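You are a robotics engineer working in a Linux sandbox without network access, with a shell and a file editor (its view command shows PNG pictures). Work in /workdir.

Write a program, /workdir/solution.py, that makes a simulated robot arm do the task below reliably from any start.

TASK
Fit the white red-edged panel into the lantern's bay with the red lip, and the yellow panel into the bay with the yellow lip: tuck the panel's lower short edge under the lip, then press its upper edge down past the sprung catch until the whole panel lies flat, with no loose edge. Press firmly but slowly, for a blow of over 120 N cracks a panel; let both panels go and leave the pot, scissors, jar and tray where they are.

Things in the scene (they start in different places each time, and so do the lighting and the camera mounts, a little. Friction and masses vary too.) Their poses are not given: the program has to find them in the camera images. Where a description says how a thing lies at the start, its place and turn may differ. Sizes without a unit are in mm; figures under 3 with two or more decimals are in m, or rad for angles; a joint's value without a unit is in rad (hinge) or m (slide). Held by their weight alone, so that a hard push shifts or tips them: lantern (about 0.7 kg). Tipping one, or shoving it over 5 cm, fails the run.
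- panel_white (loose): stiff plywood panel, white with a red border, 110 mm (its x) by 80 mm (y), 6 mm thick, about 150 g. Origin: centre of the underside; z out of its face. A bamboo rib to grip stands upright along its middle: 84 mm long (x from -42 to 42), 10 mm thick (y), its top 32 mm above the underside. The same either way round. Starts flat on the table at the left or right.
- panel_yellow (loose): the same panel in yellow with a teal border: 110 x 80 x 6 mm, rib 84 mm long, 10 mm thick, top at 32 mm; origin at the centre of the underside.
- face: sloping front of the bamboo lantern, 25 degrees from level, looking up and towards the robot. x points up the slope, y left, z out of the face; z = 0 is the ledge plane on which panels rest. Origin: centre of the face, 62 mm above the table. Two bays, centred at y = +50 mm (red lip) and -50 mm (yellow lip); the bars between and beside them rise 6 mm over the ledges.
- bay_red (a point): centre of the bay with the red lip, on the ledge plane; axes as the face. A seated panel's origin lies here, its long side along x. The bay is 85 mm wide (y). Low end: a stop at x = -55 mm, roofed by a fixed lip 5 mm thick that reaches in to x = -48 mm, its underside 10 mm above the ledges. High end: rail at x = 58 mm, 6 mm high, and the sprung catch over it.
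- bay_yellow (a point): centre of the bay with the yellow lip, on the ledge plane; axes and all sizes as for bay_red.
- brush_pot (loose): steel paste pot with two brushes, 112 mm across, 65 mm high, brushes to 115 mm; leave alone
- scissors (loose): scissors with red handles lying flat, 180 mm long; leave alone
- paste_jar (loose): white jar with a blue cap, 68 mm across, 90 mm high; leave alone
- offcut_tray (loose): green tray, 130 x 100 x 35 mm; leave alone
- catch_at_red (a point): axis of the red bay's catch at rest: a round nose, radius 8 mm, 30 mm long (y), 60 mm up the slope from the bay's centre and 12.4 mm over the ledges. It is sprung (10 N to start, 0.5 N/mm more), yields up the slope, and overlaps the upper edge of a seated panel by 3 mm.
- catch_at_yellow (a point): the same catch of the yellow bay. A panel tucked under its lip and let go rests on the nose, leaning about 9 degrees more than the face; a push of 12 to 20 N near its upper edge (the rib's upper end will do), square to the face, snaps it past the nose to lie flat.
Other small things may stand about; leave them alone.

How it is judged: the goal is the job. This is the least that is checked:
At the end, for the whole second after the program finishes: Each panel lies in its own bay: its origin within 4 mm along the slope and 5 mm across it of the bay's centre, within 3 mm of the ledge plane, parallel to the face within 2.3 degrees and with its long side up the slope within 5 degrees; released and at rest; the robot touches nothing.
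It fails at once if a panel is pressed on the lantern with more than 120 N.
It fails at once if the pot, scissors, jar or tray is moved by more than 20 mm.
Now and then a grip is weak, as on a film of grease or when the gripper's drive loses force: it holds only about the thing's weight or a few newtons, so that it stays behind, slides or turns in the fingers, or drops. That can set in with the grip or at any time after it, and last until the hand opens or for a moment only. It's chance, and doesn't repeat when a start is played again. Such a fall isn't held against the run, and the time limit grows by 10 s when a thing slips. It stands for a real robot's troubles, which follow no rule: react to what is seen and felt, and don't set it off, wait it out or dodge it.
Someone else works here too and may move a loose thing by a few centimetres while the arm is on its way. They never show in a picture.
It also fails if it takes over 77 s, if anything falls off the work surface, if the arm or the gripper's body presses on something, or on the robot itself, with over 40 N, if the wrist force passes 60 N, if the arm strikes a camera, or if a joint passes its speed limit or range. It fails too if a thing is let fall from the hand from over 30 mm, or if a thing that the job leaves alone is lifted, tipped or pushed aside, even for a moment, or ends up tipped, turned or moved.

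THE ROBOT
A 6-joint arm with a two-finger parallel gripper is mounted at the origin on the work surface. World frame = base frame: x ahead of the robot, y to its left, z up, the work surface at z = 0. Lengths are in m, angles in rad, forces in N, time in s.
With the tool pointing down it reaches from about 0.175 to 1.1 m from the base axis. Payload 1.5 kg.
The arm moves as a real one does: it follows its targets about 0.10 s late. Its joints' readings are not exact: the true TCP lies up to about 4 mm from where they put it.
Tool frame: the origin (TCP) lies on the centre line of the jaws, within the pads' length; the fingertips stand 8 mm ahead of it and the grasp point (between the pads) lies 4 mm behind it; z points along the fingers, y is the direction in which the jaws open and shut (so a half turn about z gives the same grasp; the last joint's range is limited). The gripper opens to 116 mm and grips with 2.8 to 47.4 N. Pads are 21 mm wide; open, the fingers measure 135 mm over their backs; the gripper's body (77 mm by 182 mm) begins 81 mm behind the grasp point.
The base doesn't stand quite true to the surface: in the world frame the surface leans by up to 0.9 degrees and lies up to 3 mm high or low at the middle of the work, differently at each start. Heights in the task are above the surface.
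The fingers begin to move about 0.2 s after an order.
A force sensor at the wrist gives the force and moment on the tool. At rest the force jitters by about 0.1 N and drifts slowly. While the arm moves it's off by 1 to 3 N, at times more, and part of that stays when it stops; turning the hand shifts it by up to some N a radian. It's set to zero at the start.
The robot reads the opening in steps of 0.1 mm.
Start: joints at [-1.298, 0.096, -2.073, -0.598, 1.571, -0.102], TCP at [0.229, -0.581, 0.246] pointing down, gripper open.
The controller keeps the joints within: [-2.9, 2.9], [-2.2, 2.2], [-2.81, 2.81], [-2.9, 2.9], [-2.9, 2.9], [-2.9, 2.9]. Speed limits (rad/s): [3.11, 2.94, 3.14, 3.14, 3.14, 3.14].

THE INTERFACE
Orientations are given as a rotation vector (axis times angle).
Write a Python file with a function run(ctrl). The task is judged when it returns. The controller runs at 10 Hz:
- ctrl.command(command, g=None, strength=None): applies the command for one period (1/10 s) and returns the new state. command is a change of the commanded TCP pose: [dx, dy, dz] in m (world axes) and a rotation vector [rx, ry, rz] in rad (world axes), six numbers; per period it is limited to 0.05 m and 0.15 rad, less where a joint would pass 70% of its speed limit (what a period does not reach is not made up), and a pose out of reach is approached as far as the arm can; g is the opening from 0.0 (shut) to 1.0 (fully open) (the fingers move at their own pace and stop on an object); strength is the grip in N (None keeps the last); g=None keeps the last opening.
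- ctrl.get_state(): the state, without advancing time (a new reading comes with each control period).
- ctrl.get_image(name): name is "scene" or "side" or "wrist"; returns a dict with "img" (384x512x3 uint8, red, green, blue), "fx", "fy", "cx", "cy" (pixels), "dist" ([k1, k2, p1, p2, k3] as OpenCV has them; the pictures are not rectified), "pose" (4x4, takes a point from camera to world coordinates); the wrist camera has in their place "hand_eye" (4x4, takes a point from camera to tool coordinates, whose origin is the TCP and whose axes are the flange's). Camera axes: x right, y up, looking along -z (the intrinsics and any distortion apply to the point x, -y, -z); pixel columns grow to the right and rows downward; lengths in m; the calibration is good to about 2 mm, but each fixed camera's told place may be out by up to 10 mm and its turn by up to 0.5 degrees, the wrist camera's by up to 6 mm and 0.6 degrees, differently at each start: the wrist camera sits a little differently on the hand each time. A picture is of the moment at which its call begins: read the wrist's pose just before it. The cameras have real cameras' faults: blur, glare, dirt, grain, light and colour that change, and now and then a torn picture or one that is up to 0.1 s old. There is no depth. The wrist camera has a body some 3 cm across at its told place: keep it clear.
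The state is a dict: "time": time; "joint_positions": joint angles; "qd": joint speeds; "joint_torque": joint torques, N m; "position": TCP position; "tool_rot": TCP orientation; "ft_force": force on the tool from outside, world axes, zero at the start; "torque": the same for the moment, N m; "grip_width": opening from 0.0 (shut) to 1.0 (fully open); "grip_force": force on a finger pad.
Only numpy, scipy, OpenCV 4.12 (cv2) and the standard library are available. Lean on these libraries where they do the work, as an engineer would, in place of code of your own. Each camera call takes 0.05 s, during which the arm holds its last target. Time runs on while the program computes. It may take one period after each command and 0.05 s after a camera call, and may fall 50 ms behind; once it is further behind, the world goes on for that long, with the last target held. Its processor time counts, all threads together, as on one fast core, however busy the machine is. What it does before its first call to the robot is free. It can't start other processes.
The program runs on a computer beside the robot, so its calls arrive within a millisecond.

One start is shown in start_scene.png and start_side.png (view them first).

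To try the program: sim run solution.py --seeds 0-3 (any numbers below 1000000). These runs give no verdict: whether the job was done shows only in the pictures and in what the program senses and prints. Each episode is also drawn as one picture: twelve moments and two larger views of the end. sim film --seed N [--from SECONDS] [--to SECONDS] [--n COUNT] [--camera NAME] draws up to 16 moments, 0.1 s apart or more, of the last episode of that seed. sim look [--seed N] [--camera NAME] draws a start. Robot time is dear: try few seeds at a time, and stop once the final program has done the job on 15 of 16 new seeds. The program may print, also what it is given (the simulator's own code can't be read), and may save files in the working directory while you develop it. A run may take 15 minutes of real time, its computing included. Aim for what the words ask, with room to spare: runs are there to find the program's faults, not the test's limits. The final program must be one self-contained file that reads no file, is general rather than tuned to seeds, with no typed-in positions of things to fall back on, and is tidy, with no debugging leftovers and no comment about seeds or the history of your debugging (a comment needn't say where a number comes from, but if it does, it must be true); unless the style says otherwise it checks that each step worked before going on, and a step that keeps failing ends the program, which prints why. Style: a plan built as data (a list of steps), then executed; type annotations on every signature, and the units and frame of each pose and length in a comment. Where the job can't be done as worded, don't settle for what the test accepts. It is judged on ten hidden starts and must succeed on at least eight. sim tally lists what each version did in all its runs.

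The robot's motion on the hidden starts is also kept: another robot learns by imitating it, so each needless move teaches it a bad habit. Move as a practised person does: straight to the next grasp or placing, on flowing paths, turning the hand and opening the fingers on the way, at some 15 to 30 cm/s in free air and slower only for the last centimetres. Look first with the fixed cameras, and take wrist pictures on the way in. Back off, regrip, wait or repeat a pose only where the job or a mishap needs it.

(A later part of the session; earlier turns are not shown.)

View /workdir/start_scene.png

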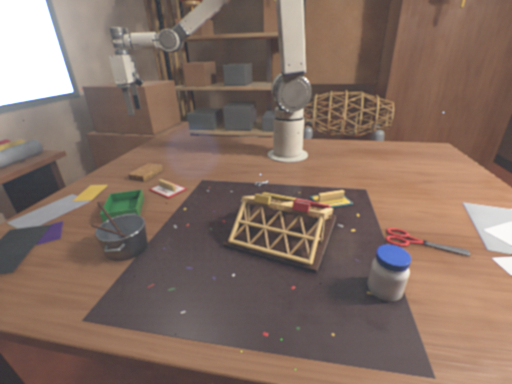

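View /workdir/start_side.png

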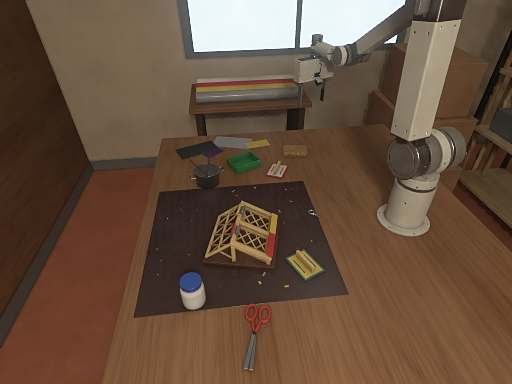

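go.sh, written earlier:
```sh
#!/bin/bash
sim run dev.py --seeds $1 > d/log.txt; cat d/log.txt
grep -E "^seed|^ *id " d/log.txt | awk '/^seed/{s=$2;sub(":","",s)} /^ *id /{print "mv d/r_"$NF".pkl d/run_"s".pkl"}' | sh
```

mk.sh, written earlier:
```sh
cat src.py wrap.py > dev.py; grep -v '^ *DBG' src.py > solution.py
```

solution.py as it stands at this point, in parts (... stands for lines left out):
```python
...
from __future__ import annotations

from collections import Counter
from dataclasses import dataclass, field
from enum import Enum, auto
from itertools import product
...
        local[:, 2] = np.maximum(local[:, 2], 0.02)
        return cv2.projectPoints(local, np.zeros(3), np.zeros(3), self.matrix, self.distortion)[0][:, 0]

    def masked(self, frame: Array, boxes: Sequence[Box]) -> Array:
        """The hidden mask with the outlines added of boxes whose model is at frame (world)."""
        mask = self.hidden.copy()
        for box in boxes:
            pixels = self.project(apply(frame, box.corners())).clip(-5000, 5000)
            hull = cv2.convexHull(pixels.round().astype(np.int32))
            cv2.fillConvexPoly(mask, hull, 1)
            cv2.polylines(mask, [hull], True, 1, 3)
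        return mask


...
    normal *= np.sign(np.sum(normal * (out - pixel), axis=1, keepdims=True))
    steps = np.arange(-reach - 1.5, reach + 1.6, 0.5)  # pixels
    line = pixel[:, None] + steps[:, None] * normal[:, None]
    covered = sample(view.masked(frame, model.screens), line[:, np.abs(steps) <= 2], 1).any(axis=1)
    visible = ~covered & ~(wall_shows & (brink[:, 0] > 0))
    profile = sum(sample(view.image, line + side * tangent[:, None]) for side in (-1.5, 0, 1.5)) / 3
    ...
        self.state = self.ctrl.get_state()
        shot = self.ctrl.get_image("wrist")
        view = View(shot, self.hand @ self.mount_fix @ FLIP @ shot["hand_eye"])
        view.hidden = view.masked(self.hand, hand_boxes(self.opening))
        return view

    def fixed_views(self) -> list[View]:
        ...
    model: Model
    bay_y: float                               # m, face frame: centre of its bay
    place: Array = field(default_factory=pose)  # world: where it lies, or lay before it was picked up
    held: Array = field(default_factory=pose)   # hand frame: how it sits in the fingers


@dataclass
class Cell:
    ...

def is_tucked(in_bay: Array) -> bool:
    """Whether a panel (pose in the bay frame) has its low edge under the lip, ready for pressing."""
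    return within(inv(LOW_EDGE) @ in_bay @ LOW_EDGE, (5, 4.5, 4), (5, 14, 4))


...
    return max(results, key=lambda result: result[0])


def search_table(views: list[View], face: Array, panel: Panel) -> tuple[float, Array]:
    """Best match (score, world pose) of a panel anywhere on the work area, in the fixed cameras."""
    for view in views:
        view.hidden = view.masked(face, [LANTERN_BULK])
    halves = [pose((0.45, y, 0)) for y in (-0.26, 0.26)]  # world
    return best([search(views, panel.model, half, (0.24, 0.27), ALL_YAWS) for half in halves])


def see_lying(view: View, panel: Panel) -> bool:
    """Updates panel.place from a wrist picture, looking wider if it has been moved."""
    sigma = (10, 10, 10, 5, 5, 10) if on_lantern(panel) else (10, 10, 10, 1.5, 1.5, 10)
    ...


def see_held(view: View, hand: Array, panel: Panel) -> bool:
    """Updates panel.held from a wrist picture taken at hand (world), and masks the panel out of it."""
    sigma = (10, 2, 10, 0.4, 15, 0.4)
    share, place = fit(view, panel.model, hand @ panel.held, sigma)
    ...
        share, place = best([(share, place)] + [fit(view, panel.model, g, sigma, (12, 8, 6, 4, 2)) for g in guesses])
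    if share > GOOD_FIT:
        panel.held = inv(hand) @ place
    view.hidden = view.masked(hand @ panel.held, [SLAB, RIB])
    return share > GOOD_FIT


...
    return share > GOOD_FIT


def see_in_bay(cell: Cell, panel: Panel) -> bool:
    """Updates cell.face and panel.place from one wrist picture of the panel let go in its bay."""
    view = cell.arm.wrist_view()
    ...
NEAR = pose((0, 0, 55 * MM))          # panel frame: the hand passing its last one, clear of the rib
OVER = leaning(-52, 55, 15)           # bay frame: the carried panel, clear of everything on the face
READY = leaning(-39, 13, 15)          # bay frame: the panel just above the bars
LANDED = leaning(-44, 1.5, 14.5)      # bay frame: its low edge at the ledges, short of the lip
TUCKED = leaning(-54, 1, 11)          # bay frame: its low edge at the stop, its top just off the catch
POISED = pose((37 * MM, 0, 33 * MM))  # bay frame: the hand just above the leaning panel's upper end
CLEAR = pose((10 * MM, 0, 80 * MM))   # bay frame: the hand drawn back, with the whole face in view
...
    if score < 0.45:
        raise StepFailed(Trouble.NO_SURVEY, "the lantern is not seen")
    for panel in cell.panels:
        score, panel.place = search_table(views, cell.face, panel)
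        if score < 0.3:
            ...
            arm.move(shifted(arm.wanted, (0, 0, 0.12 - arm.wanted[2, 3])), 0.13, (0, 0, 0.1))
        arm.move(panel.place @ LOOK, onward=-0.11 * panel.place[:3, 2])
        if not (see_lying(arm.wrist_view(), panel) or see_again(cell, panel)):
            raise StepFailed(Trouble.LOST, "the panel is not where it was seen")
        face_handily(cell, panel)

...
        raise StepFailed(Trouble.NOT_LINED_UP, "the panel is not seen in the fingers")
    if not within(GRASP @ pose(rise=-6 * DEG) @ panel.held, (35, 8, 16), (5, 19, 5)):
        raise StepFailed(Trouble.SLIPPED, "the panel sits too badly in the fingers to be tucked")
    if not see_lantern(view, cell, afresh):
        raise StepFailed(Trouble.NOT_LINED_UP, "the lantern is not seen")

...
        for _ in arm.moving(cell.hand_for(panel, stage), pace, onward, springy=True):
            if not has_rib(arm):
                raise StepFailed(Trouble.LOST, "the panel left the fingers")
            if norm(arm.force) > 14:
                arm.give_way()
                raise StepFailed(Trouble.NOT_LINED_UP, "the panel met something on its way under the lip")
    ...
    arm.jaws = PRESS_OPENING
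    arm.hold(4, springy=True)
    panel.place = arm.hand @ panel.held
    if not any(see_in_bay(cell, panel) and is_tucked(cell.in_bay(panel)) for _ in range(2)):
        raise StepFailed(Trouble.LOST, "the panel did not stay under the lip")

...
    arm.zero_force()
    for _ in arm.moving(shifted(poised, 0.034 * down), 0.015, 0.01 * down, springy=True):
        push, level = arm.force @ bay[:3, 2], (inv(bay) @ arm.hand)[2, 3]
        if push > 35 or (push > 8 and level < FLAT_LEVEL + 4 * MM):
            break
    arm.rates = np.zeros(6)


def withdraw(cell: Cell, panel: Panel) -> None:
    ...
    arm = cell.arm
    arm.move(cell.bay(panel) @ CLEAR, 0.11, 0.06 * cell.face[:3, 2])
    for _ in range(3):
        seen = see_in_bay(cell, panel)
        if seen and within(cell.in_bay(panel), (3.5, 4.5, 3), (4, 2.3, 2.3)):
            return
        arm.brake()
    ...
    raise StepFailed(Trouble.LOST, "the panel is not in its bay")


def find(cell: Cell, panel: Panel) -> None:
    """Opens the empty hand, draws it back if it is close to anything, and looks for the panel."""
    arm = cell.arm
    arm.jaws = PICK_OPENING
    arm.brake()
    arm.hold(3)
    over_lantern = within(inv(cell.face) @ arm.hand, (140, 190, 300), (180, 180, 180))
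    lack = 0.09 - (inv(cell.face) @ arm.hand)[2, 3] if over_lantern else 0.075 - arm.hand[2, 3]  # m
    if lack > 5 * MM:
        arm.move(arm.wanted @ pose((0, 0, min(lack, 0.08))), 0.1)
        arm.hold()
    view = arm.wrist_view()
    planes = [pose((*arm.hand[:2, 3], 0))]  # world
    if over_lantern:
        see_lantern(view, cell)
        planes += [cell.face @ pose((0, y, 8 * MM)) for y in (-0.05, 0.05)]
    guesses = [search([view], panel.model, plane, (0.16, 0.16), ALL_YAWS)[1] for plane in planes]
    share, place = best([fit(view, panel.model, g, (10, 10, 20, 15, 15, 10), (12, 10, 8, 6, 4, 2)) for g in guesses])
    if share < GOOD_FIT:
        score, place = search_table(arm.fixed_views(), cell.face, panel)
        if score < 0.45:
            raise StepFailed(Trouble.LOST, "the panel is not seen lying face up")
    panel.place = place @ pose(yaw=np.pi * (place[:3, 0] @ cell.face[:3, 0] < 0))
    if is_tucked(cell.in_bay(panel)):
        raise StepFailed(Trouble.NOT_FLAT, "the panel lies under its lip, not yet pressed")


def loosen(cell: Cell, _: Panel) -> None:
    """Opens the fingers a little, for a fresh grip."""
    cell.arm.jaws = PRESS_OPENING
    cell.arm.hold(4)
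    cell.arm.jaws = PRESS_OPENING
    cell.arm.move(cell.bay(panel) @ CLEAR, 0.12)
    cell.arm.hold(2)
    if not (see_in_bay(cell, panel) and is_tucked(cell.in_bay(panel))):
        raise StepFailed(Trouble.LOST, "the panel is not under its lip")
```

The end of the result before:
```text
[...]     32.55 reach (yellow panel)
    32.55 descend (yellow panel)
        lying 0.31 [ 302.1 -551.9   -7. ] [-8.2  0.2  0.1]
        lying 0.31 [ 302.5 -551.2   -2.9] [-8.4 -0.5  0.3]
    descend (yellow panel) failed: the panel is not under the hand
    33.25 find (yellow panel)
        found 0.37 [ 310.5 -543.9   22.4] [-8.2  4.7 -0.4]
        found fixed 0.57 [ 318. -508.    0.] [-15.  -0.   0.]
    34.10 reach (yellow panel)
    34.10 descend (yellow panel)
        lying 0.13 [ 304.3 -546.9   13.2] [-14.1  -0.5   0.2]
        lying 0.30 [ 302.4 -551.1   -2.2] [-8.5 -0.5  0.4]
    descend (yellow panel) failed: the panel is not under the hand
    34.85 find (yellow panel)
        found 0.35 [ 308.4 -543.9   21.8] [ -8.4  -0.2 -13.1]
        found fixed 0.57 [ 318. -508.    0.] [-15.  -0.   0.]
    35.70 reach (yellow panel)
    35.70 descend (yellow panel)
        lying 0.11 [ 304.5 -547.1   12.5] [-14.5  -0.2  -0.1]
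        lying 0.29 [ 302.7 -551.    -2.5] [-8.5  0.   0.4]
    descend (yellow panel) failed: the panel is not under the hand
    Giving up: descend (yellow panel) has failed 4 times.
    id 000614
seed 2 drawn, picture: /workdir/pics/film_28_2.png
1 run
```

```bash
cd /workdir; export OMP_NUM_THREADS=1 OPENBLAS_NUM_THREADS=1; cat > off.py <<'E'
import pickle,sys,time
exec(open('dev.py').read())
np.set_printoptions(precision=2,suppress=True,linewidth=200)
class Fake:
    def __init__(s,shots): s.shots=shots;s.k=0
    def get_state(s): return s.shots[s.k][1]
    def get_image(s,n): return s.shots[s.k][2]
def load(seed):
    log,shots=pickle.load(open(f'd/run_{seed}.pkl','rb'));f=Fake(shots);arm=Arm(f);f.k=2
    w=arm.wrist_view();w.hidden[:]=0
    sh,seen=fit(w,fingers_model(),arm.hand,(5,5,5,.2,.2,.3),(14,8,4,2,2));arm.mount_fix=inv(seen)@arm.hand
    def at(t):
        f.k=min((k for k in range(len(shots)) if shots[k][0]=='wrist'),key=lambda k:abs(shots[k][1]['time']-t));return arm.wrist_view()
    return arm,at,log,shots
PW,PY=panel_model(WHITE, RED, (1, -2, 1)),panel_model(YELLOW, TEAL, (-1, 1, 0))
def draw(v,m,P,z=3):
    im=cv2.resize(v.image[...,::-1].clip(0,255).astype(np.uint8),None,fx=z,fy=z,interpolation=cv2.INTER_CUBIC)
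    p,n,px,c=find_edges(v,m,P,2)
    for q,r in zip(px,v.project(apply(P,p))):
        cv2.circle(im,tuple(((q+.5)*z).astype(int)),1,(255,0,0),-1);cv2.circle(im,tuple(((r+.5)*z).astype(int)),1,(255,0,255),-1)
    return im
E
cat > t3.py <<'E'
exec(open('off.py').read())
arm,at,log,shots=load(2);ims=[]
face=pose((.59,.023,.0637),-14.2*DEG,25.2*DEG,.6*DEG)
for t,m,y,lean in((9.45,PW,.05,9),(12.35,PW,.05,0),(21.35,PY,-.05,9),(24.25,PY,-.05,0),(24.85,PY,-.05,0),(24.85,PW,.05,0)):
    v=at(t);sh,F=fit(v,LANTERN,face,(10,10,10,.7,.7,3));bay=F@pose((0,y,0));v.hidden=v.masked(bay,LIP_AND_CATCH)
    for mm in (m,Model(m.boxes,m.edges[m.edges[:,12]==0],m.screens)):
        sh,P=fit(v,mm,bay@leaning(-54.5,0,lean),(2,3,2,2,5,2),(6,3,2));DBG(str(t),inv(bay)@P,sh)
        if mm is m: ims.append(draw(v,mm,P)[300:1000,500:1100])
cv2.imwrite('d/z.png',np.hstack([ims[1],ims[2],ims[4]]))
E
python t3.py
```

View /workdir/d/z.png

```text
    9.45 1.00 [ 0.2 -2.3 10.6] [0.1 9.3 0.4]
    9.45 1.00 [ 0.3 -2.3 10.1] [0.  9.5 0.4]
    12.35 1.00 [ 0.4 -2.3  2. ] [-0.  -0.5  0.8]
    12.35 1.00 [ 0.5 -2.5  1. ] [0.1 0.8 0.4]
    21.35 0.99 [-0.  -0.2 10.6] [0.  8.3 0.4]
    21.35 1.00 [ 0.2 -0.2 10.3] [0.  9.3 0.4]
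    24.25 0.91 [ 0.8 -0.2  2.1] [-0.   0.6  0.8]
    24.25 1.00 [ 0.5 -0.3  1.4] [0.1 0.1 0.6]
    24.85 0.84 [ 0.8 -0.4  2.4] [ 0.1  1.2 -0.4]
    24.85 1.00 [ 0.4 -0.2  1.3] [0.  0.5 0.2]
    24.85 1.00 [ 0.4 -1.9 -0.1] [-0.1  0.5  1.3]
    24.85 1.00 [ 0.4 -2.1  0.1] [-0.1  0.4  0.8]
```

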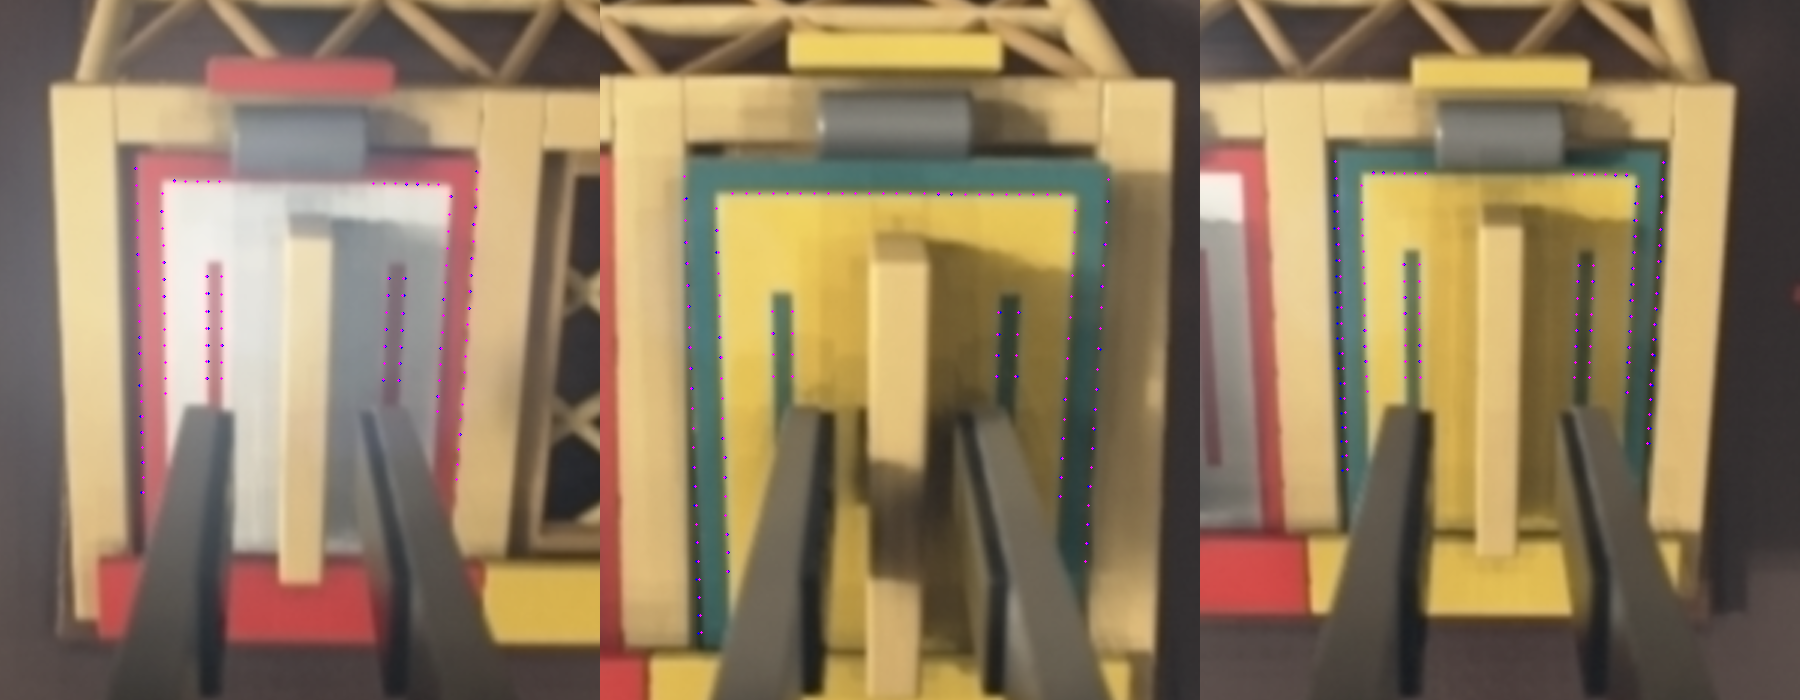

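```bash
cd /workdir; cat > ed.py <<'E'
def edit(*pairs):
    s=open('src.py').read()
    for a,b in pairs:
        assert s.count(a)==1,(s.count(a),a)
        s=s.replace(a,b)
    open('src.py','w').write(s)
def func(name,new):
    import re
    s=open('src.py').read()
    m=re.search(r'^def %s\(.*?\n\n\n'%name,s,re.S|re.M);assert m,name
    open('src.py','w').write(s[:m.start()]+(new.strip()+'\n\n\n' if new else '')+s[m.end():])
E
python - <<'E'
from ed import *
func('panel_model','''
def panel_model(fill: Triple, border: Triple) -> Model:
    """A panel (panel frame). Only its painted lines serve as edges, as no background disturbs them."""
    paint = np.subtract(fill, border)
    z = 7  # mm: the height at which the paint appears to lie
    boxes = [Box((-64, 64), (-49, 49), (0, 0), GROUND), Box(SLAB.x, SLAB.y, SLAB.z, border),
             Box((-49, 49), (-34, 34), (6, 6), fill)]
    rows = []
    for s in (-1, 1):
        boxes.append(Box((-30, 30), (s * 20, s * 24), (6, 6), border))
        rows += [edge((-46, s * 34, z), (46, s * 34, z), (0, s, 0), paint, pitch=2.5),
                 edge((s * 49, -31, z), (s * 49, 31, z), (s, 0, 0), paint, pitch=2),
                 edge((-26, s * 20, z), (26, s * 20, z), (0, s, 0), paint),
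                 edge((-26, s * 23.8, z), (26, s * 23.8, z), (0, -s, 0), paint)]
    return Model(boxes + [RIB], np.vstack(rows), [RIB])
''')
func('see_in_bay','''
def see_in_bay(view: View, cell: Cell, panel: Panel) -> bool:
    """Updates cell.face and panel.place from one wrist picture of the panel let go in its bay."""
    if not see_lantern(view, cell):
        return False
    bay = cell.bay(panel)
    view = view.without(bay, LIP_AND_CATCH)
    share, place = best([fit(view, panel.model, bay @ leaning(-54.5, 0, lean), (3, 3, 2, 2, 3, 2), (6, 3, 2))
                         for lean in (0, 9)])
    DBG("in bay", inv(bay) @ place, share)
    if share > GOOD_FIT:
        panel.place = place
    return share > GOOD_FIT
''')
func('search_table','''
def search_table(views: list[View], face: Array, panel: Panel) -> tuple[float, Array]:
    """Best match (score, world pose) of a panel on the work area, in the fixed cameras; face is a world pose."""
    views = [view.without(face, [LANTERN_BULK]) for view in views]
    for place in panel.not_at:
        views = [view.without(place, [SLAB]) for view in views]
    halves = [pose((0.45, y, 0)) for y in (-0.26, 0.26)]  # world
    return best([search(views, panel.model, half, (0.24, 0.24), ALL_YAWS) for half in halves])
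''')
func('find','''
def find(cell: Cell, panel: Panel) -> None:
    """Opens the empty hand, draws it back if it is close to anything, and looks for the panel."""
    arm = cell.arm
    arm.jaws = PICK_OPENING
    arm.brake()
    arm.hold(3)
    in_face = inv(cell.face) @ arm.hand
    over_lantern = within(in_face, (150, 190, 300), (180, 180, 180))
    lack = 0.09 - in_face[2, 3] if over_lantern else 0.075 - arm.hand[2, 3]  # m
    if lack > 5 * MM:
        arm.move(arm.wanted @ pose((0, 0, min(lack, 0.08))), 0.1)
        arm.hold()
    view = arm.wrist_view()
    planes = [pose((*arm.hand[:2, 3], 0))]  # world
    if over_lantern:
        if see_in_bay(view, cell, panel) and is_tucked(cell.in_bay(panel)):
            raise StepFailed(Trouble.NOT_FLAT, "the panel lies under its lip")
        planes += [cell.face @ pose((0, y, 8 * MM)) for y in (-0.05, 0.05)]
    guesses = [search([view], panel.model, plane, (0.16, 0.16), ALL_YAWS)[1] for plane in planes]
    share, place = best([fit(view, panel.model, g, (10, 10, 20, 15, 15, 10), (12, 10, 8, 6, 4, 2)) for g in guesses])
    DBG("found", place, share)
    if share < GOOD_FIT:
        score, place = search_table(arm.fixed_views(), cell.face, panel)
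        DBG("found fixed", place, score)
        if score < 0.4:
            raise StepFailed(Trouble.LOST, "the panel is not seen lying face up")
    panel.place = place
''')
edit(('''    def masked(self, frame: Array, boxes: Sequence[Box]) -> Array:
        """The hidden mask with the outlines added of boxes whose model is at frame (world)."""
        mask = self.hidden.copy()
''','''    def without(self, frame: Array, boxes: Sequence[Box]) -> View:
        """This view, hiding also the boxes of a model that is at frame (world)."""
        view = copy(self)
        view.hidden = self.hidden.copy()
'''),('''            cv2.fillConvexPoly(mask, hull, 1)
            cv2.polylines(mask, [hull], True, 1, 3)
        return mask''','''            cv2.fillConvexPoly(view.hidden, hull, 1)
            cv2.polylines(view.hidden, [hull], True, 1, 3)
        return view'''),('view.masked(frame, model.screens)','view.without(frame, model.screens).hidden'),
('from dataclasses','from copy import copy\nfrom dataclasses'),
('''        view.hidden = view.masked(self.hand, hand_boxes(self.opening))
        return view''','''        return view.without(self.hand, hand_boxes(self.opening))'''),
('''    view.hidden = view.masked(hand @ panel.held, [SLAB, RIB])
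''',''),(', and masks the panel out of it.','.'),
('see_lantern(view, cell, afresh)','see_lantern(view.without(arm.hand @ panel.held, [SLAB, RIB]), cell, afresh)'),
('''sits in the fingers
''','''sits in the fingers
    not_at: list[Array] = field(default_factory=list)  # world: look-alikes that the wrist camera ruled out
'''),
('''            raise StepFailed(Trouble.LOST, "the panel is not where it was seen")''','''            panel.not_at.append(panel.place)
            raise StepFailed(Trouble.LOST, "the panel is not where it was seen")'''),
('any(see_in_bay(cell, panel)','any(see_in_bay(arm.wrist_view(), cell, panel)'),
('seen = see_in_bay(cell, panel)','seen = see_in_bay(arm.wrist_view(), cell, panel)'),
('(see_in_bay(cell, panel)','(see_in_bay(cell.arm.wrist_view(), cell, panel)'),
('(3.5, 4.5, 3), (4, 2.3, 2.3)','(3.5, 4.5, 4), (4, 3, 3)'),
('(5, 4.5, 4), (5, 14, 4)','(5, 4.5, 5), (5, 14, 4)'),
('''        if push > 35 or (push > 8 and level < FLAT_LEVEL + 4 * MM):
            break
    arm.rates = np.zeros(6)
''','''        flat = level < FLAT_LEVEL + 4.5 * MM
        if push > (8 if flat else 35):
            break
    arm.rates = np.zeros(6)
    if not flat:
        raise StepFailed(Trouble.NOT_FLAT, f"the panel stands {(level - FLAT_LEVEL) / MM:.0f} mm proud at {push:.0f} N")
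'''),
('norm(arm.force) > 14','norm(arm.force) > 20'),
('leaning(-44, 1.5, 14.5)  ','leaning(-44, 1.2, 14.5)  '),('leaning(-54, 1, 11)  ','leaning(-54, 0.5, 11)'),
(', RED, (1, -2, 1))',', RED)'),(', TEAL, (-1, 1, 0))',', TEAL)'))
E
sed -i 's/, (1, -2, 1))/)/;s/, (-1, 1, 0))/)/' off.py; sh mk.sh; ./go.sh 0,1,3,5 | grep -v "  press \["
```

```text
seed 0: ran (24.54 s, 0.09 s of it while the program computed)
  peaks (forces smoothed over 0.04 s; joint_speed as a share of its limit): {'wrist_N': 14.41, 'joint_speed': 0.54}
  printed:
    0.00 survey
        mount 0.98 [ 3.5  1.3 -2.5] [-0.4  0.  -0.2]
        face 0.79 0.97 [575.5  -5.3  62.1] [-16.8  24.9   0.6]
        white 0.68 [ 418. -172.    0.] [ 0. -0.  0.]
        yellow 0.80 [466. 284.   0.] [-75.  -0.   0.]
    0.10 reach (white panel)
        lying 0.93 [ 423.2 -179.8    8. ] [ 1.7 -0.1  0.6]
    2.64 descend (white panel)
        lying 0.91 [ 423.3 -180.2    6.2] [ 1.7 -0.2  0.9]
    3.94 grip (white panel)
    4.44 lift (white panel)
        held 0.91 [ -0.7   0.4 -21.5] [-0.2  0.1  0.1]
    5.14 carry (white panel)
        held 0.91 [ -0.3   0.3 -21. ] [-0.2  0.5  0.1]
        face 0.91 [579.5  -8.8  67.4] [-16.9  24.9   1. ]
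    6.49 line_up (white panel)
        held 0.91 [ -0.5   0.3 -21.5] [-0.3  0.4  0.2]
        face 0.99 [579.9  -9.4  66.4] [-16.9  25.    0.9]
    7.44 tuck (white panel)
          tuck [-38.5  -0.3  13.8] [-0.1 14.9  0.1] F [0.2 0.1 0. ]
          tuck [-39.   -0.4  13.2] [-0.1 14.9  0.1] F [0.1 0.3 0.5]
          tuck [-40.1  -0.4  10.4] [-0.  14.6  0. ] F [0.2 0.6 0.5]
          tuck [-41.2  -0.3   6.7] [ 0.  14.4 -0. ] F [0.4 0.5 0.3]
          tuck [-41.9   0.    3.7] [ 0.  14.4 -0. ] F [-0.2 -0.2  0.3]
          tuck [-42.9  -0.    1.6] [ 0.  14.4 -0. ] F [0.3 0.5 1.1]
          tuck [-43.2   0.1   1.2] [ 0.  14.5  0. ] F [ 0.5 -0.4  3.5]
          tuck [-43.7   1.    1.1] [ 0.  14.4  0.1] F [ 1.6 -0.2  5.9]
          tuck [-45.3   1.8   0.8] [ 0.  13.7  0.1] F [ 2.4 -0.9  9.7]
          tuck [-47.5   2.4   1.6] [ 0.1 12.7  0.1] F [ 0.9 -1.   1.6]
          tuck [-52.7   2.4   1.9] [ 0.2 11.4  0.1] F [ 0.2 -0.8 -0.3]
          tuck [-55.5   2.1   2.9] [ 0.3 10.9  0.1] F [2.4 0.1 0.9]
    8.69 release (white panel)
        face 0.91 [577.5  -8.9  66.4] [-16.3  25.1   1.1]
        in bay 0.95 [0.5 0.2 9.6] [-0.1  9.  -0.1]
    9.09 press (white panel)
    11.24 withdraw (white panel)
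        face 0.89 [577.8  -8.6  66.8] [-16.5  25.    1.1]
        in bay 0.92 [1.9 0.2 1.9] [-0.1  0.8 -0.2]
    11.94 reach (yellow panel)
        lying 0.98 [470.2 286.9  11.9] [-77.8  -0.6   0.2]
    13.29 descend (yellow panel)
        lying 0.94 [469.9 287.3  10. ] [-77.9  -0.6   0.6]
    14.59 grip (yellow panel)
    15.09 lift (yellow panel)
        held 0.82 [ -1.3   0.3 -23.8] [-0.3 -0.1 -0. ]
    15.79 carry (yellow panel)
        held 0.91 [ -0.9   0.5 -27.8] [-0.3  0.8  0.1]
        face 0.96 [578.1  -9.1  67.3] [-16.5  24.8   1.1]
    17.54 line_up (yellow panel)
        held 0.91 [ -1.1   0.4 -28.2] [-0.2  0.8  0.2]
        face 0.98 [578.4  -9.4  66.9] [-16.5  25.    0.8]
    18.39 tuck (yellow panel)
          tuck [-39.9  -0.5  11.9] [-0.  14.7  0.5] F [0.1 0.  0.1]
          tuck [-40.3  -1.   11.3] [-0.1 14.7  0.4] F [-0.4  0.3  0.4]
          tuck [-41.5  -1.8   8.1] [-0.2 14.4  0.2] F [-0.1  0.   0.5]
          tuck [-42.2  -2.2   4.3] [-0.2 14.3  0. ] F [-0.5  0.3 -0.2]
          tuck [-43.1  -1.1   1.6] [-0.1 14.4 -0. ] F [ 0.2  0.3 -0.5]
          tuck [-44.2   0.2   0.7] [-0.  14.4 -0. ] F [-0.  -0.6  2.2]
          tuck [-44.5   1.2   0.7] [ 0.1 14.4  0. ] F [ 0.4 -0.2  2.7]
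          tuck [-45.9   1.2   0.1] [ 0.1 13.6 -0. ] F [1.3 0.4 6.6]
          tuck [-48.    1.7   1.1] [ 0.1 12.6  0. ] F [-1.   0.3  0.7]
          tuck [-53.    1.9   2. ] [ 0.2 11.4  0.1] F [-0.4  0.3 -0.3]
          tuck [-54.5   2.    3.1] [ 0.2 11.1  0.1] F [2.9 0.2 0.2]
    19.54 release (yellow panel)
        face 0.94 [577.2  -9.   66.8] [-16.7  25.    0.7]
        in bay 0.94 [0.3 0.9 9.3] [-0.1  8.7  0.1]
    19.94 press (yellow panel)
    22.19 withdraw (yellow panel)
        face 0.89 [577.2  -9.1  67. ] [-16.5  25.2   0.8]
        in bay 0.93 [1.8 1.  1.7] [-0.   0.5  0.1]
    Both panels lie flat in their bays.
    id 681004
seed 1: ran (25.46 s, 0.21 s of it while the program computed)
  peaks (forces smoothed over 0.04 s; joint_speed as a share of its limit): {'wrist_N': 14.35, 'joint_speed': 0.42}
  printed:
    0.00 survey
        mount 1.00 [ 2.7 -4.3 -1.7] [-0.2  0.1 -0.1]
        face 0.74 0.84 [610.   45.7  61.9] [15.  24.6  0.6]
        white 0.79 [ 450. -224.    0.] [15. -0.  0.]
        yellow 0.78 [438. 380.   0.] [45. -0.  0.]
    0.10 reach (white panel)
        lying 1.00 [ 453.5 -228.6    4. ] [19.2 -0.9  0. ]
    2.56 descend (white panel)
        lying 1.00 [ 453.6 -228.6    3.1] [19.2 -0.9  0.3]
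    3.86 grip (white panel)
    4.36 lift (white panel)
        held 1.00 [ -0.2   0.1 -20.4] [-0.   0.1 -0. ]
    5.06 carry (white panel)
        held 1.00 [  0.    0.  -20.2] [0. 0. 0.]
        face 0.78 [612.8  45.8  63.7] [15.6 24.3  0.4]
    6.71 line_up (white panel)
        held 1.00 [ -0.1   0.1 -20.3] [0.  0.  0.1]
        face 0.96 [613.9  45.6  62.2] [15.5 24.3  0.1]
    7.66 tuck (white panel)
          tuck [-39.3   0.3  14.9] [ 0.  15.1  0.4] F [ 0.3 -0.  -0.2]
          tuck [-39.7  -0.   14.3] [-0.  15.   0.4] F [ 0.1 -0.3  0.3]
          tuck [-40.3   0.   11.4] [-0.  14.8  0.3] F [0.3 0.1 0.1]
          tuck [-40.7   0.    7.8] [-0.  14.7  0.2] F [ 0.5 -0.   0. ]
          tuck [-41.6   0.1   4.1] [ 0.  14.6  0.1] F [ 0.3  0.4 -0.7]
          tuck [-42.9   0.2   1.6] [ 0.  14.5  0.1] F [ 0.1  0.1 -0.1]
          tuck [-43.7   0.1   0.7] [ 0.  14.5  0. ] F [0.6 0.2 2. ]
          tuck [-44.   -0.4   0.6] [ 0.  14.4 -0.1] F [1.  0.1 3.9]
          tuck [-45.3  -1.    0.3] [-0.  13.7 -0.1] F [2.1 0.8 8.1]
          tuck [-47.5  -1.1   0.9] [-0.  12.6 -0.1] F [ 5.2 -0.8  2.2]
          tuck [-52.   -0.4   1.2] [-0.  11.4 -0. ] F [ 0.5 -0.3 -0.3]
          tuck [-54.6   0.5   2.2] [ 0.  10.9  0. ] F [ 1.8 -0.4 -0.2]
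    8.91 release (white panel)
        face 0.79 [613.1  45.6  62.1] [15.7 24.4 -0. ]
        in bay 1.00 [-0.1  0.5  9.7] [ 0.   8.1 -0.3]
    9.31 press (white panel)
    11.46 withdraw (white panel)
        face 0.87 [613.6  45.6  62.4] [15.5 24.3  0.1]
        in bay 1.00 [0.7 0.5 0.8] [-0.   0.2 -0.1]
    12.16 reach (yellow panel)
        lying 1.00 [440.1 382.    3.1] [41.1 -0.2  0.1]
    13.81 descend (yellow panel)
        lying 1.00 [440.1 382.1   2.4] [41.  -0.6  0.4]
    15.11 grip (yellow panel)
    15.61 lift (yellow panel)
        held 1.00 [ -2.3  -0.  -21.3] [ 0.  -0.2 -0. ]
    16.31 carry (yellow panel)
        held 1.00 [ -1.8   0.1 -20.9] [ 0.  -0.3 -0. ]
        face 0.85 [613.8  45.2  62.3] [15.6 24.1  0. ]
    18.46 line_up (yellow panel)
        held 1.00 [ -2.    0.1 -21.1] [ 0.1 -0.3  0. ]
        face 0.96 [614.1  45.2  62. ] [15.6 24.3  0.1]
    19.41 tuck (yellow panel)
          tuck [-38.5   0.8  13.3] [ 0.2 14.9 -0.1] F [-0.1 -0.1  0. ]
          tuck [-38.8   0.8  12.9] [ 0.1 14.8 -0.1] F [-0.3  0.1  0.8]
          tuck [-39.8   0.7  10.6] [ 0.1 14.8 -0. ] F [-0.1 -0.2  0.4]
          tuck [-40.7   0.2   7.2] [ 0.  14.6 -0. ] F [-0.4 -0.2 -0. ]
          tuck [-41.8  -0.1   3.9] [-0.  14.5  0. ] F [-0.1  0.2  0.3]
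          tuck [-43.1  -0.1   1.6] [-0.  14.5  0. ] F [-0.7  0.3  0.4]
          tuck [-43.9   0.    0.7] [-0.  14.4  0. ] F [-0.4  0.4  0.1]
          tuck [-44.4  -0.8   0.6] [ 0.1 14.3 -0.2] F [0.1 0.3 0.8]
          tuck [-46.3  -1.8   0. ] [ 0.1 13.5 -0.2] F [1.3 1.  7. ]
          tuck [-49.4  -2.7   0.9] [-0.  12.4 -0.2] F [ 0.2 -0.4  1.4]
          tuck [-54.4  -1.9   1.7] [-0.2 11.3 -0. ] F [-0.3 -0.1  0.2]
          tuck [-55.7  -1.7   2.8] [-0.2 11.  -0. ] F [ 1.6 -0.1  0.1]
    20.66 release (yellow panel)
        face 0.84 [612.5  44.8  62. ] [15.2 24.4  0.2]
        in bay 1.00 [-0.1  0.5  9.2] [ 0.1  8.1 -0.3]
    21.06 press (yellow panel)
    23.11 withdraw (yellow panel)
        face 0.88 [612.5  44.3  62.3] [15.4 24.2  0.2]
        in bay 1.00 [0.6 0.4 0.5] [-0.  -0.2 -0.2]
    Both panels lie flat in their bays.
    id 226934
seed 3: ran (26.28 s, 0.13 s of it while the program computed)
  peaks (forces smoothed over 0.04 s; joint_speed as a share of its limit): {'wrist_N': 13.99, 'joint_speed': 0.53}; upsets: ['panel_white was moved 25 mm at 1.5 s']
  printed:
    0.00 survey
        mount 1.00 [-0.1 -0.3 -3.3] [-0.2  0.1 -0.1]
        face 0.74 0.86 [612.1   7.9  60.2] [ 3.5 25.8 -1.3]
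        white 0.80 [ 470. -372.    0.] [60. -0.  0.]
        yellow 0.86 [442. 232.   0.] [-75.  -0.   0.]
    0.10 reach (white panel)
        lying 1.00 [ 459.2 -351.2   -2.6] [61.7 -0.1 -0.3]
    2.98 descend (white panel)
        lying 1.00 [ 459.5 -351.    -2.9] [61.7  0.3 -0.5]
    4.38 grip (white panel)
    4.88 lift (white panel)
        held 1.00 [  1.9   0.1 -20.8] [-0.2  0.1  0. ]
    5.58 carry (white panel)
        held 1.00 [  1.9   0.2 -20.5] [-0.1  0.   0.1]
        face 0.90 [615.1  13.9  61.7] [ 2.7 25.8 -0.3]
    7.73 line_up (white panel)
        held 1.00 [  1.9   0.2 -20.7] [-0.1  0.2  0.2]
        face 0.92 [615.   13.4  61.9] [ 2.7 25.9  0.3]
    8.68 tuck (white panel)
          tuck [-38.    1.2  12.4] [ 0.2 15.2 -0.5] F [0.  0.1 0.4]
          tuck [-39.2   1.7  11.2] [ 0.2 15.  -0.4] F [ 0.2 -0.3  0.2]
          tuck [-40.7   2.5   8.3] [ 0.2 14.8 -0.2] F [ 0.4  0.2 -0. ]
          tuck [-42.2   2.6   4.3] [ 0.1 14.5 -0.1] F [-0.  -0.7 -0. ]
          tuck [-44.2   1.2   0.8] [ 0.  14.1  0. ] F [ 0.2 -0.1  0. ]
          tuck [-44.7  -0.2   0. ] [-0.1 14.2  0. ] F [-0.4  0.8  6.6]
          tuck [-44.7  -1.3   0. ] [-0.1 14.2 -0. ] F [-0.7  0.9  6.3]
          tuck [-45.5  -1.4   0. ] [-0.1 13.6 -0. ] F [ 1.8 -0.3  7. ]
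          tuck [-48.4  -1.7   0.7] [-0.1 12.5 -0. ] F [ 0.3 -0.2  1.4]
          tuck [-53.   -1.8   1.7] [-0.1 11.4 -0.1] F [ 0.3 -0.6  0.3]
          tuck [-54.4  -1.9   3.2] [-0.1 11.  -0.1] F [ 2.  -0.3  0. ]
    9.83 release (white panel)
        face 0.78 [613.9  13.2  61.8] [ 3.  25.9  0.4]
        in bay 1.00 [-0.1 -1.4  9.3] [-0.1  7.8  0. ]
    10.23 press (white panel)
    12.38 withdraw (white panel)
        face 0.93 [614.3  13.4  62.3] [ 2.8 26.   0.4]
        in bay 1.00 [ 0.5 -1.4  0.7] [ 0.1 -0.1  0.6]
    13.08 reach (yellow panel)
        lying 1.00 [443.  230.8  -1. ] [-70.   -0.1   0.9]
    14.83 descend (yellow panel)
        lying 1.00 [442.9 230.6  -1.4] [-69.9  -0.    1.1]
    16.23 grip (yellow panel)
    16.73 lift (yellow panel)
        held 1.00 [ -0.1   0.1 -21. ] [-0.1  0.1  0.1]
    17.43 carry (yellow panel)
        held 1.00 [  0.3   0.2 -20.8] [-0.2 -0.1  0.2]
        face 0.84 [614.4  13.   62.2] [ 2.8 26.   0.2]
    19.18 line_up (yellow panel)
        held 1.00 [  0.2   0.2 -20.9] [-0.2 -0.1  0.2]
        face 1.00 [614.6  12.8  61.9] [ 2.8 26.   0.4]
    20.13 tuck (yellow panel)
          tuck [-39.    1.2  13.3] [ 0.1 15.  -0.1] F [ 0.1 -0.1  0. ]
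          tuck [-39.2   1.2  12.9] [ 0.1 14.9 -0.1] F [-0.  -0.2  0.1]
          tuck [-39.4   1.   10.6] [ 0.1 14.9 -0.1] F [ 0.2 -0.2  0.1]
          tuck [-40.2   0.7   7.2] [ 0.  14.7 -0.1] F [ 0.5 -0.1 -0.1]
          tuck [-41.4   0.6   3.8] [ 0.  14.6 -0. ] F [-0.1 -0.6  0. ]
          tuck [-42.9   0.5   1.5] [-0.  14.5 -0. ] F [-0.1 -0.5 -0.2]
          tuck [-44.   -0.3   0.6] [-0.  14.4 -0. ] F [ 0.1  0.1 -0.4]
          tuck [-44.2  -1.3   0.6] [ 0.  14.4 -0.1] F [ 0.4 -0.1  0.4]
          tuck [-45.9  -1.6  -0.2] [ 0.  13.6 -0. ] F [1.7 0.4 8.1]
          tuck [-48.4  -2.4   0.5] [-0.1 12.6 -0.1] F [1.5 0.1 3.7]
          tuck [-53.3  -2.4   1.1] [-0.2 11.3 -0. ] F [-0.   0.   0.1]
          tuck [-55.1  -2.3   2.5] [-0.2 10.9 -0.1] F [ 2.  -0.2 -0.4]
    21.38 release (yellow panel)
        face 0.91 [613.3  12.7  61.9] [ 2.4 25.9  0.4]
        in bay 1.00 [-0.1  0.3  8.9] [-0.   7.9 -0. ]
    21.78 press (yellow panel)
    23.93 withdraw (yellow panel)
        face 0.93 [613.5  12.6  62.2] [ 2.6 26.   0.5]
        in bay 1.00 [0.4 0.3 0.6] [ 0.  -0.2  0.1]
    Both panels lie flat in their bays.
    id 252918
seed 5: ran (20.85 s, 0.15 s of it while the program computed)
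  peaks (forces smoothed over 0.04 s; joint_speed as a share of its limit): {'wrist_N': 14.2, 'joint_speed': 0.37}
  printed:
    0.00 survey
        mount 0.98 [-3.9  1.2  1.9] [ 0.2 -0.   0.1]
        face 0.59 0.87 [591.2 143.4  62.2] [-7.4 25.1  0. ]
        white 0.76 [370. 364.   0.] [60. -0.  0.]
        yellow 0.78 [ 390. -320.    0.] [-15.  -0.   0.]
    0.10 reach (yellow panel)
        lying 1.00 [ 387.6 -334.3   -2.4] [-18.5   0.1   0.4]
    2.00 descend (yellow panel)
        lying 1.00 [ 387.6 -334.4   -3.1] [-18.5  -0.1   0.6]
    3.40 grip (yellow panel)
    3.90 lift (yellow panel)
        held 1.00 [ -0.    0.2 -20.4] [-0.  -0.   0.1]
    4.60 carry (yellow panel)
        held 1.00 [  0.1   0.1 -20. ] [-0.  -0.5  0.1]
        face 0.82 [592.7 145.7  65.4] [-7.5 25.1  0.5]
    6.95 line_up (yellow panel)
        held 1.00 [  0.1   0.1 -20.2] [-0.  -0.4  0.1]
        face 0.99 [593.1 145.7  64.8] [-7.5 25.   0.7]
    7.80 tuck (yellow panel)
          tuck [-38.   -1.3  12.9] [-0.  15.4 -0.2] F [ 0.  -0.  -0.2]
          tuck [-38.   -1.1  12.9] [-0.  15.3 -0.2] F [ 0.4  0.  -0. ]
          tuck [-39.3  -0.9  11.5] [-0.  15.2 -0.1] F [ 0.3 -0.1  0.2]
          tuck [-40.7  -0.4   8. ] [ 0.  14.9 -0.1] F [ 0.4  0.7 -0.1]
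          tuck [-41.8   0.1   4.2] [ 0.1 14.6 -0.1] F [ 0.6  0.2 -0.2]
          tuck [-42.9   0.4   1.6] [ 0.1 14.5 -0. ] F [ 0.5  0.4 -0.5]
          tuck [-44.    0.4   0.5] [ 0.1 14.4 -0. ] F [ 0.2  0.3 -0.4]
          tuck [-44.3   0.9   0.3] [ 0.  14.3  0.1] F [0.8 0.3 0.6]
          tuck [-45.7   1.4  -0.3] [ 0.  13.6  0.1] F [ 2.7 -0.7  7.6]
          tuck [-48.    2.    0.3] [ 0.1 12.6  0.1] F [ 0.2 -0.1  0.9]
          tuck [-52.6   1.9   0.8] [ 0.1 11.4  0.1] F [ 0.3  0.4 -0.1]
          tuck [-55.    1.6   2.2] [ 0.1 10.9  0.1] F [ 2.1  0.3 -0.2]
    9.05 release (yellow panel)
        face 0.94 [591.6 145.9  64.8] [-7.7 25.1  0.8]
        in bay 1.00 [-0.2 -0.   8.6] [ 0.   7.7 -0.2]
    9.45 press (yellow panel)
    11.60 withdraw (yellow panel)
        face 0.86 [592.3 145.9  65. ] [-7.5 25.1  0.8]
        in bay 1.00 [0.2 0.1 0.2] [ 0.  -0.4  0.5]
    12.30 reach (white panel)
        lying 1.00 [373.4 366.9   7.2] [60.9  0.7 -0.2]
    14.05 descend (white panel)
        lying 1.00 [373.4 367.    6.6] [60.7  0.7  0. ]
    15.35 grip (white panel)
    15.85 lift (white panel)
        held 1.00 [ -1.9   0.  -21.2] [-0.1 -0.2 -0. ]
    16.55 carry (white panel)
        held 1.00 [ -1.8   0.2 -21. ] [-0.  -0.4  0.1]
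        face 0.52 [601.8 210.1  64.2] [-7.6 25.   0.8]
    carry (white panel) failed: the lantern is not seen
    18.20 back_out (white panel)
        held 1.00 [ -1.8   0.2 -21.1] [-0.  -0.3  0.2]
        face 0.43 [613.1 207.5  67.9] [-7.5 25.   1. ]
    back_out (white panel) failed: the lantern is not seen
    18.65 back_out (white panel)
        held 1.00 [ -1.8   0.2 -21.1] [-0.  -0.3  0.2]
        face 0.39 [619.8 202.6  58.3] [-6.9 25.1  0.7]
    back_out (white panel) failed: the lantern is not seen
    18.90 back_out (white panel)
        held 1.00 [ -1.8   0.2 -21.1] [-0.  -0.4  0.3]
        face 0.41 [613.7 207.1  67. ] [-7.3 25.   0.9]
    back_out (white panel) failed: the lantern is not seen
    19.15 back_out (white panel)
        held 1.00 [ -1.8   0.2 -21. ] [-0.  -0.3  0.4]
        face 0.38 [618.4 203.7  60.6] [-6.1 25.4  0.4]
    back_out (white panel) failed: the lantern is not seen
    Giving up: back_out (white panel) has failed 4 times.
    id 622472
seed 0 drawn, picture: /workdir/pics/film_32_0.png
seed 1 drawn, picture: /workdir/pics/film_32_1.png
seed 3 drawn, picture: /workdir/pics/film_32_3.png
seed 5 drawn, picture: /workdir/pics/film_32_5.png
4 run
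```

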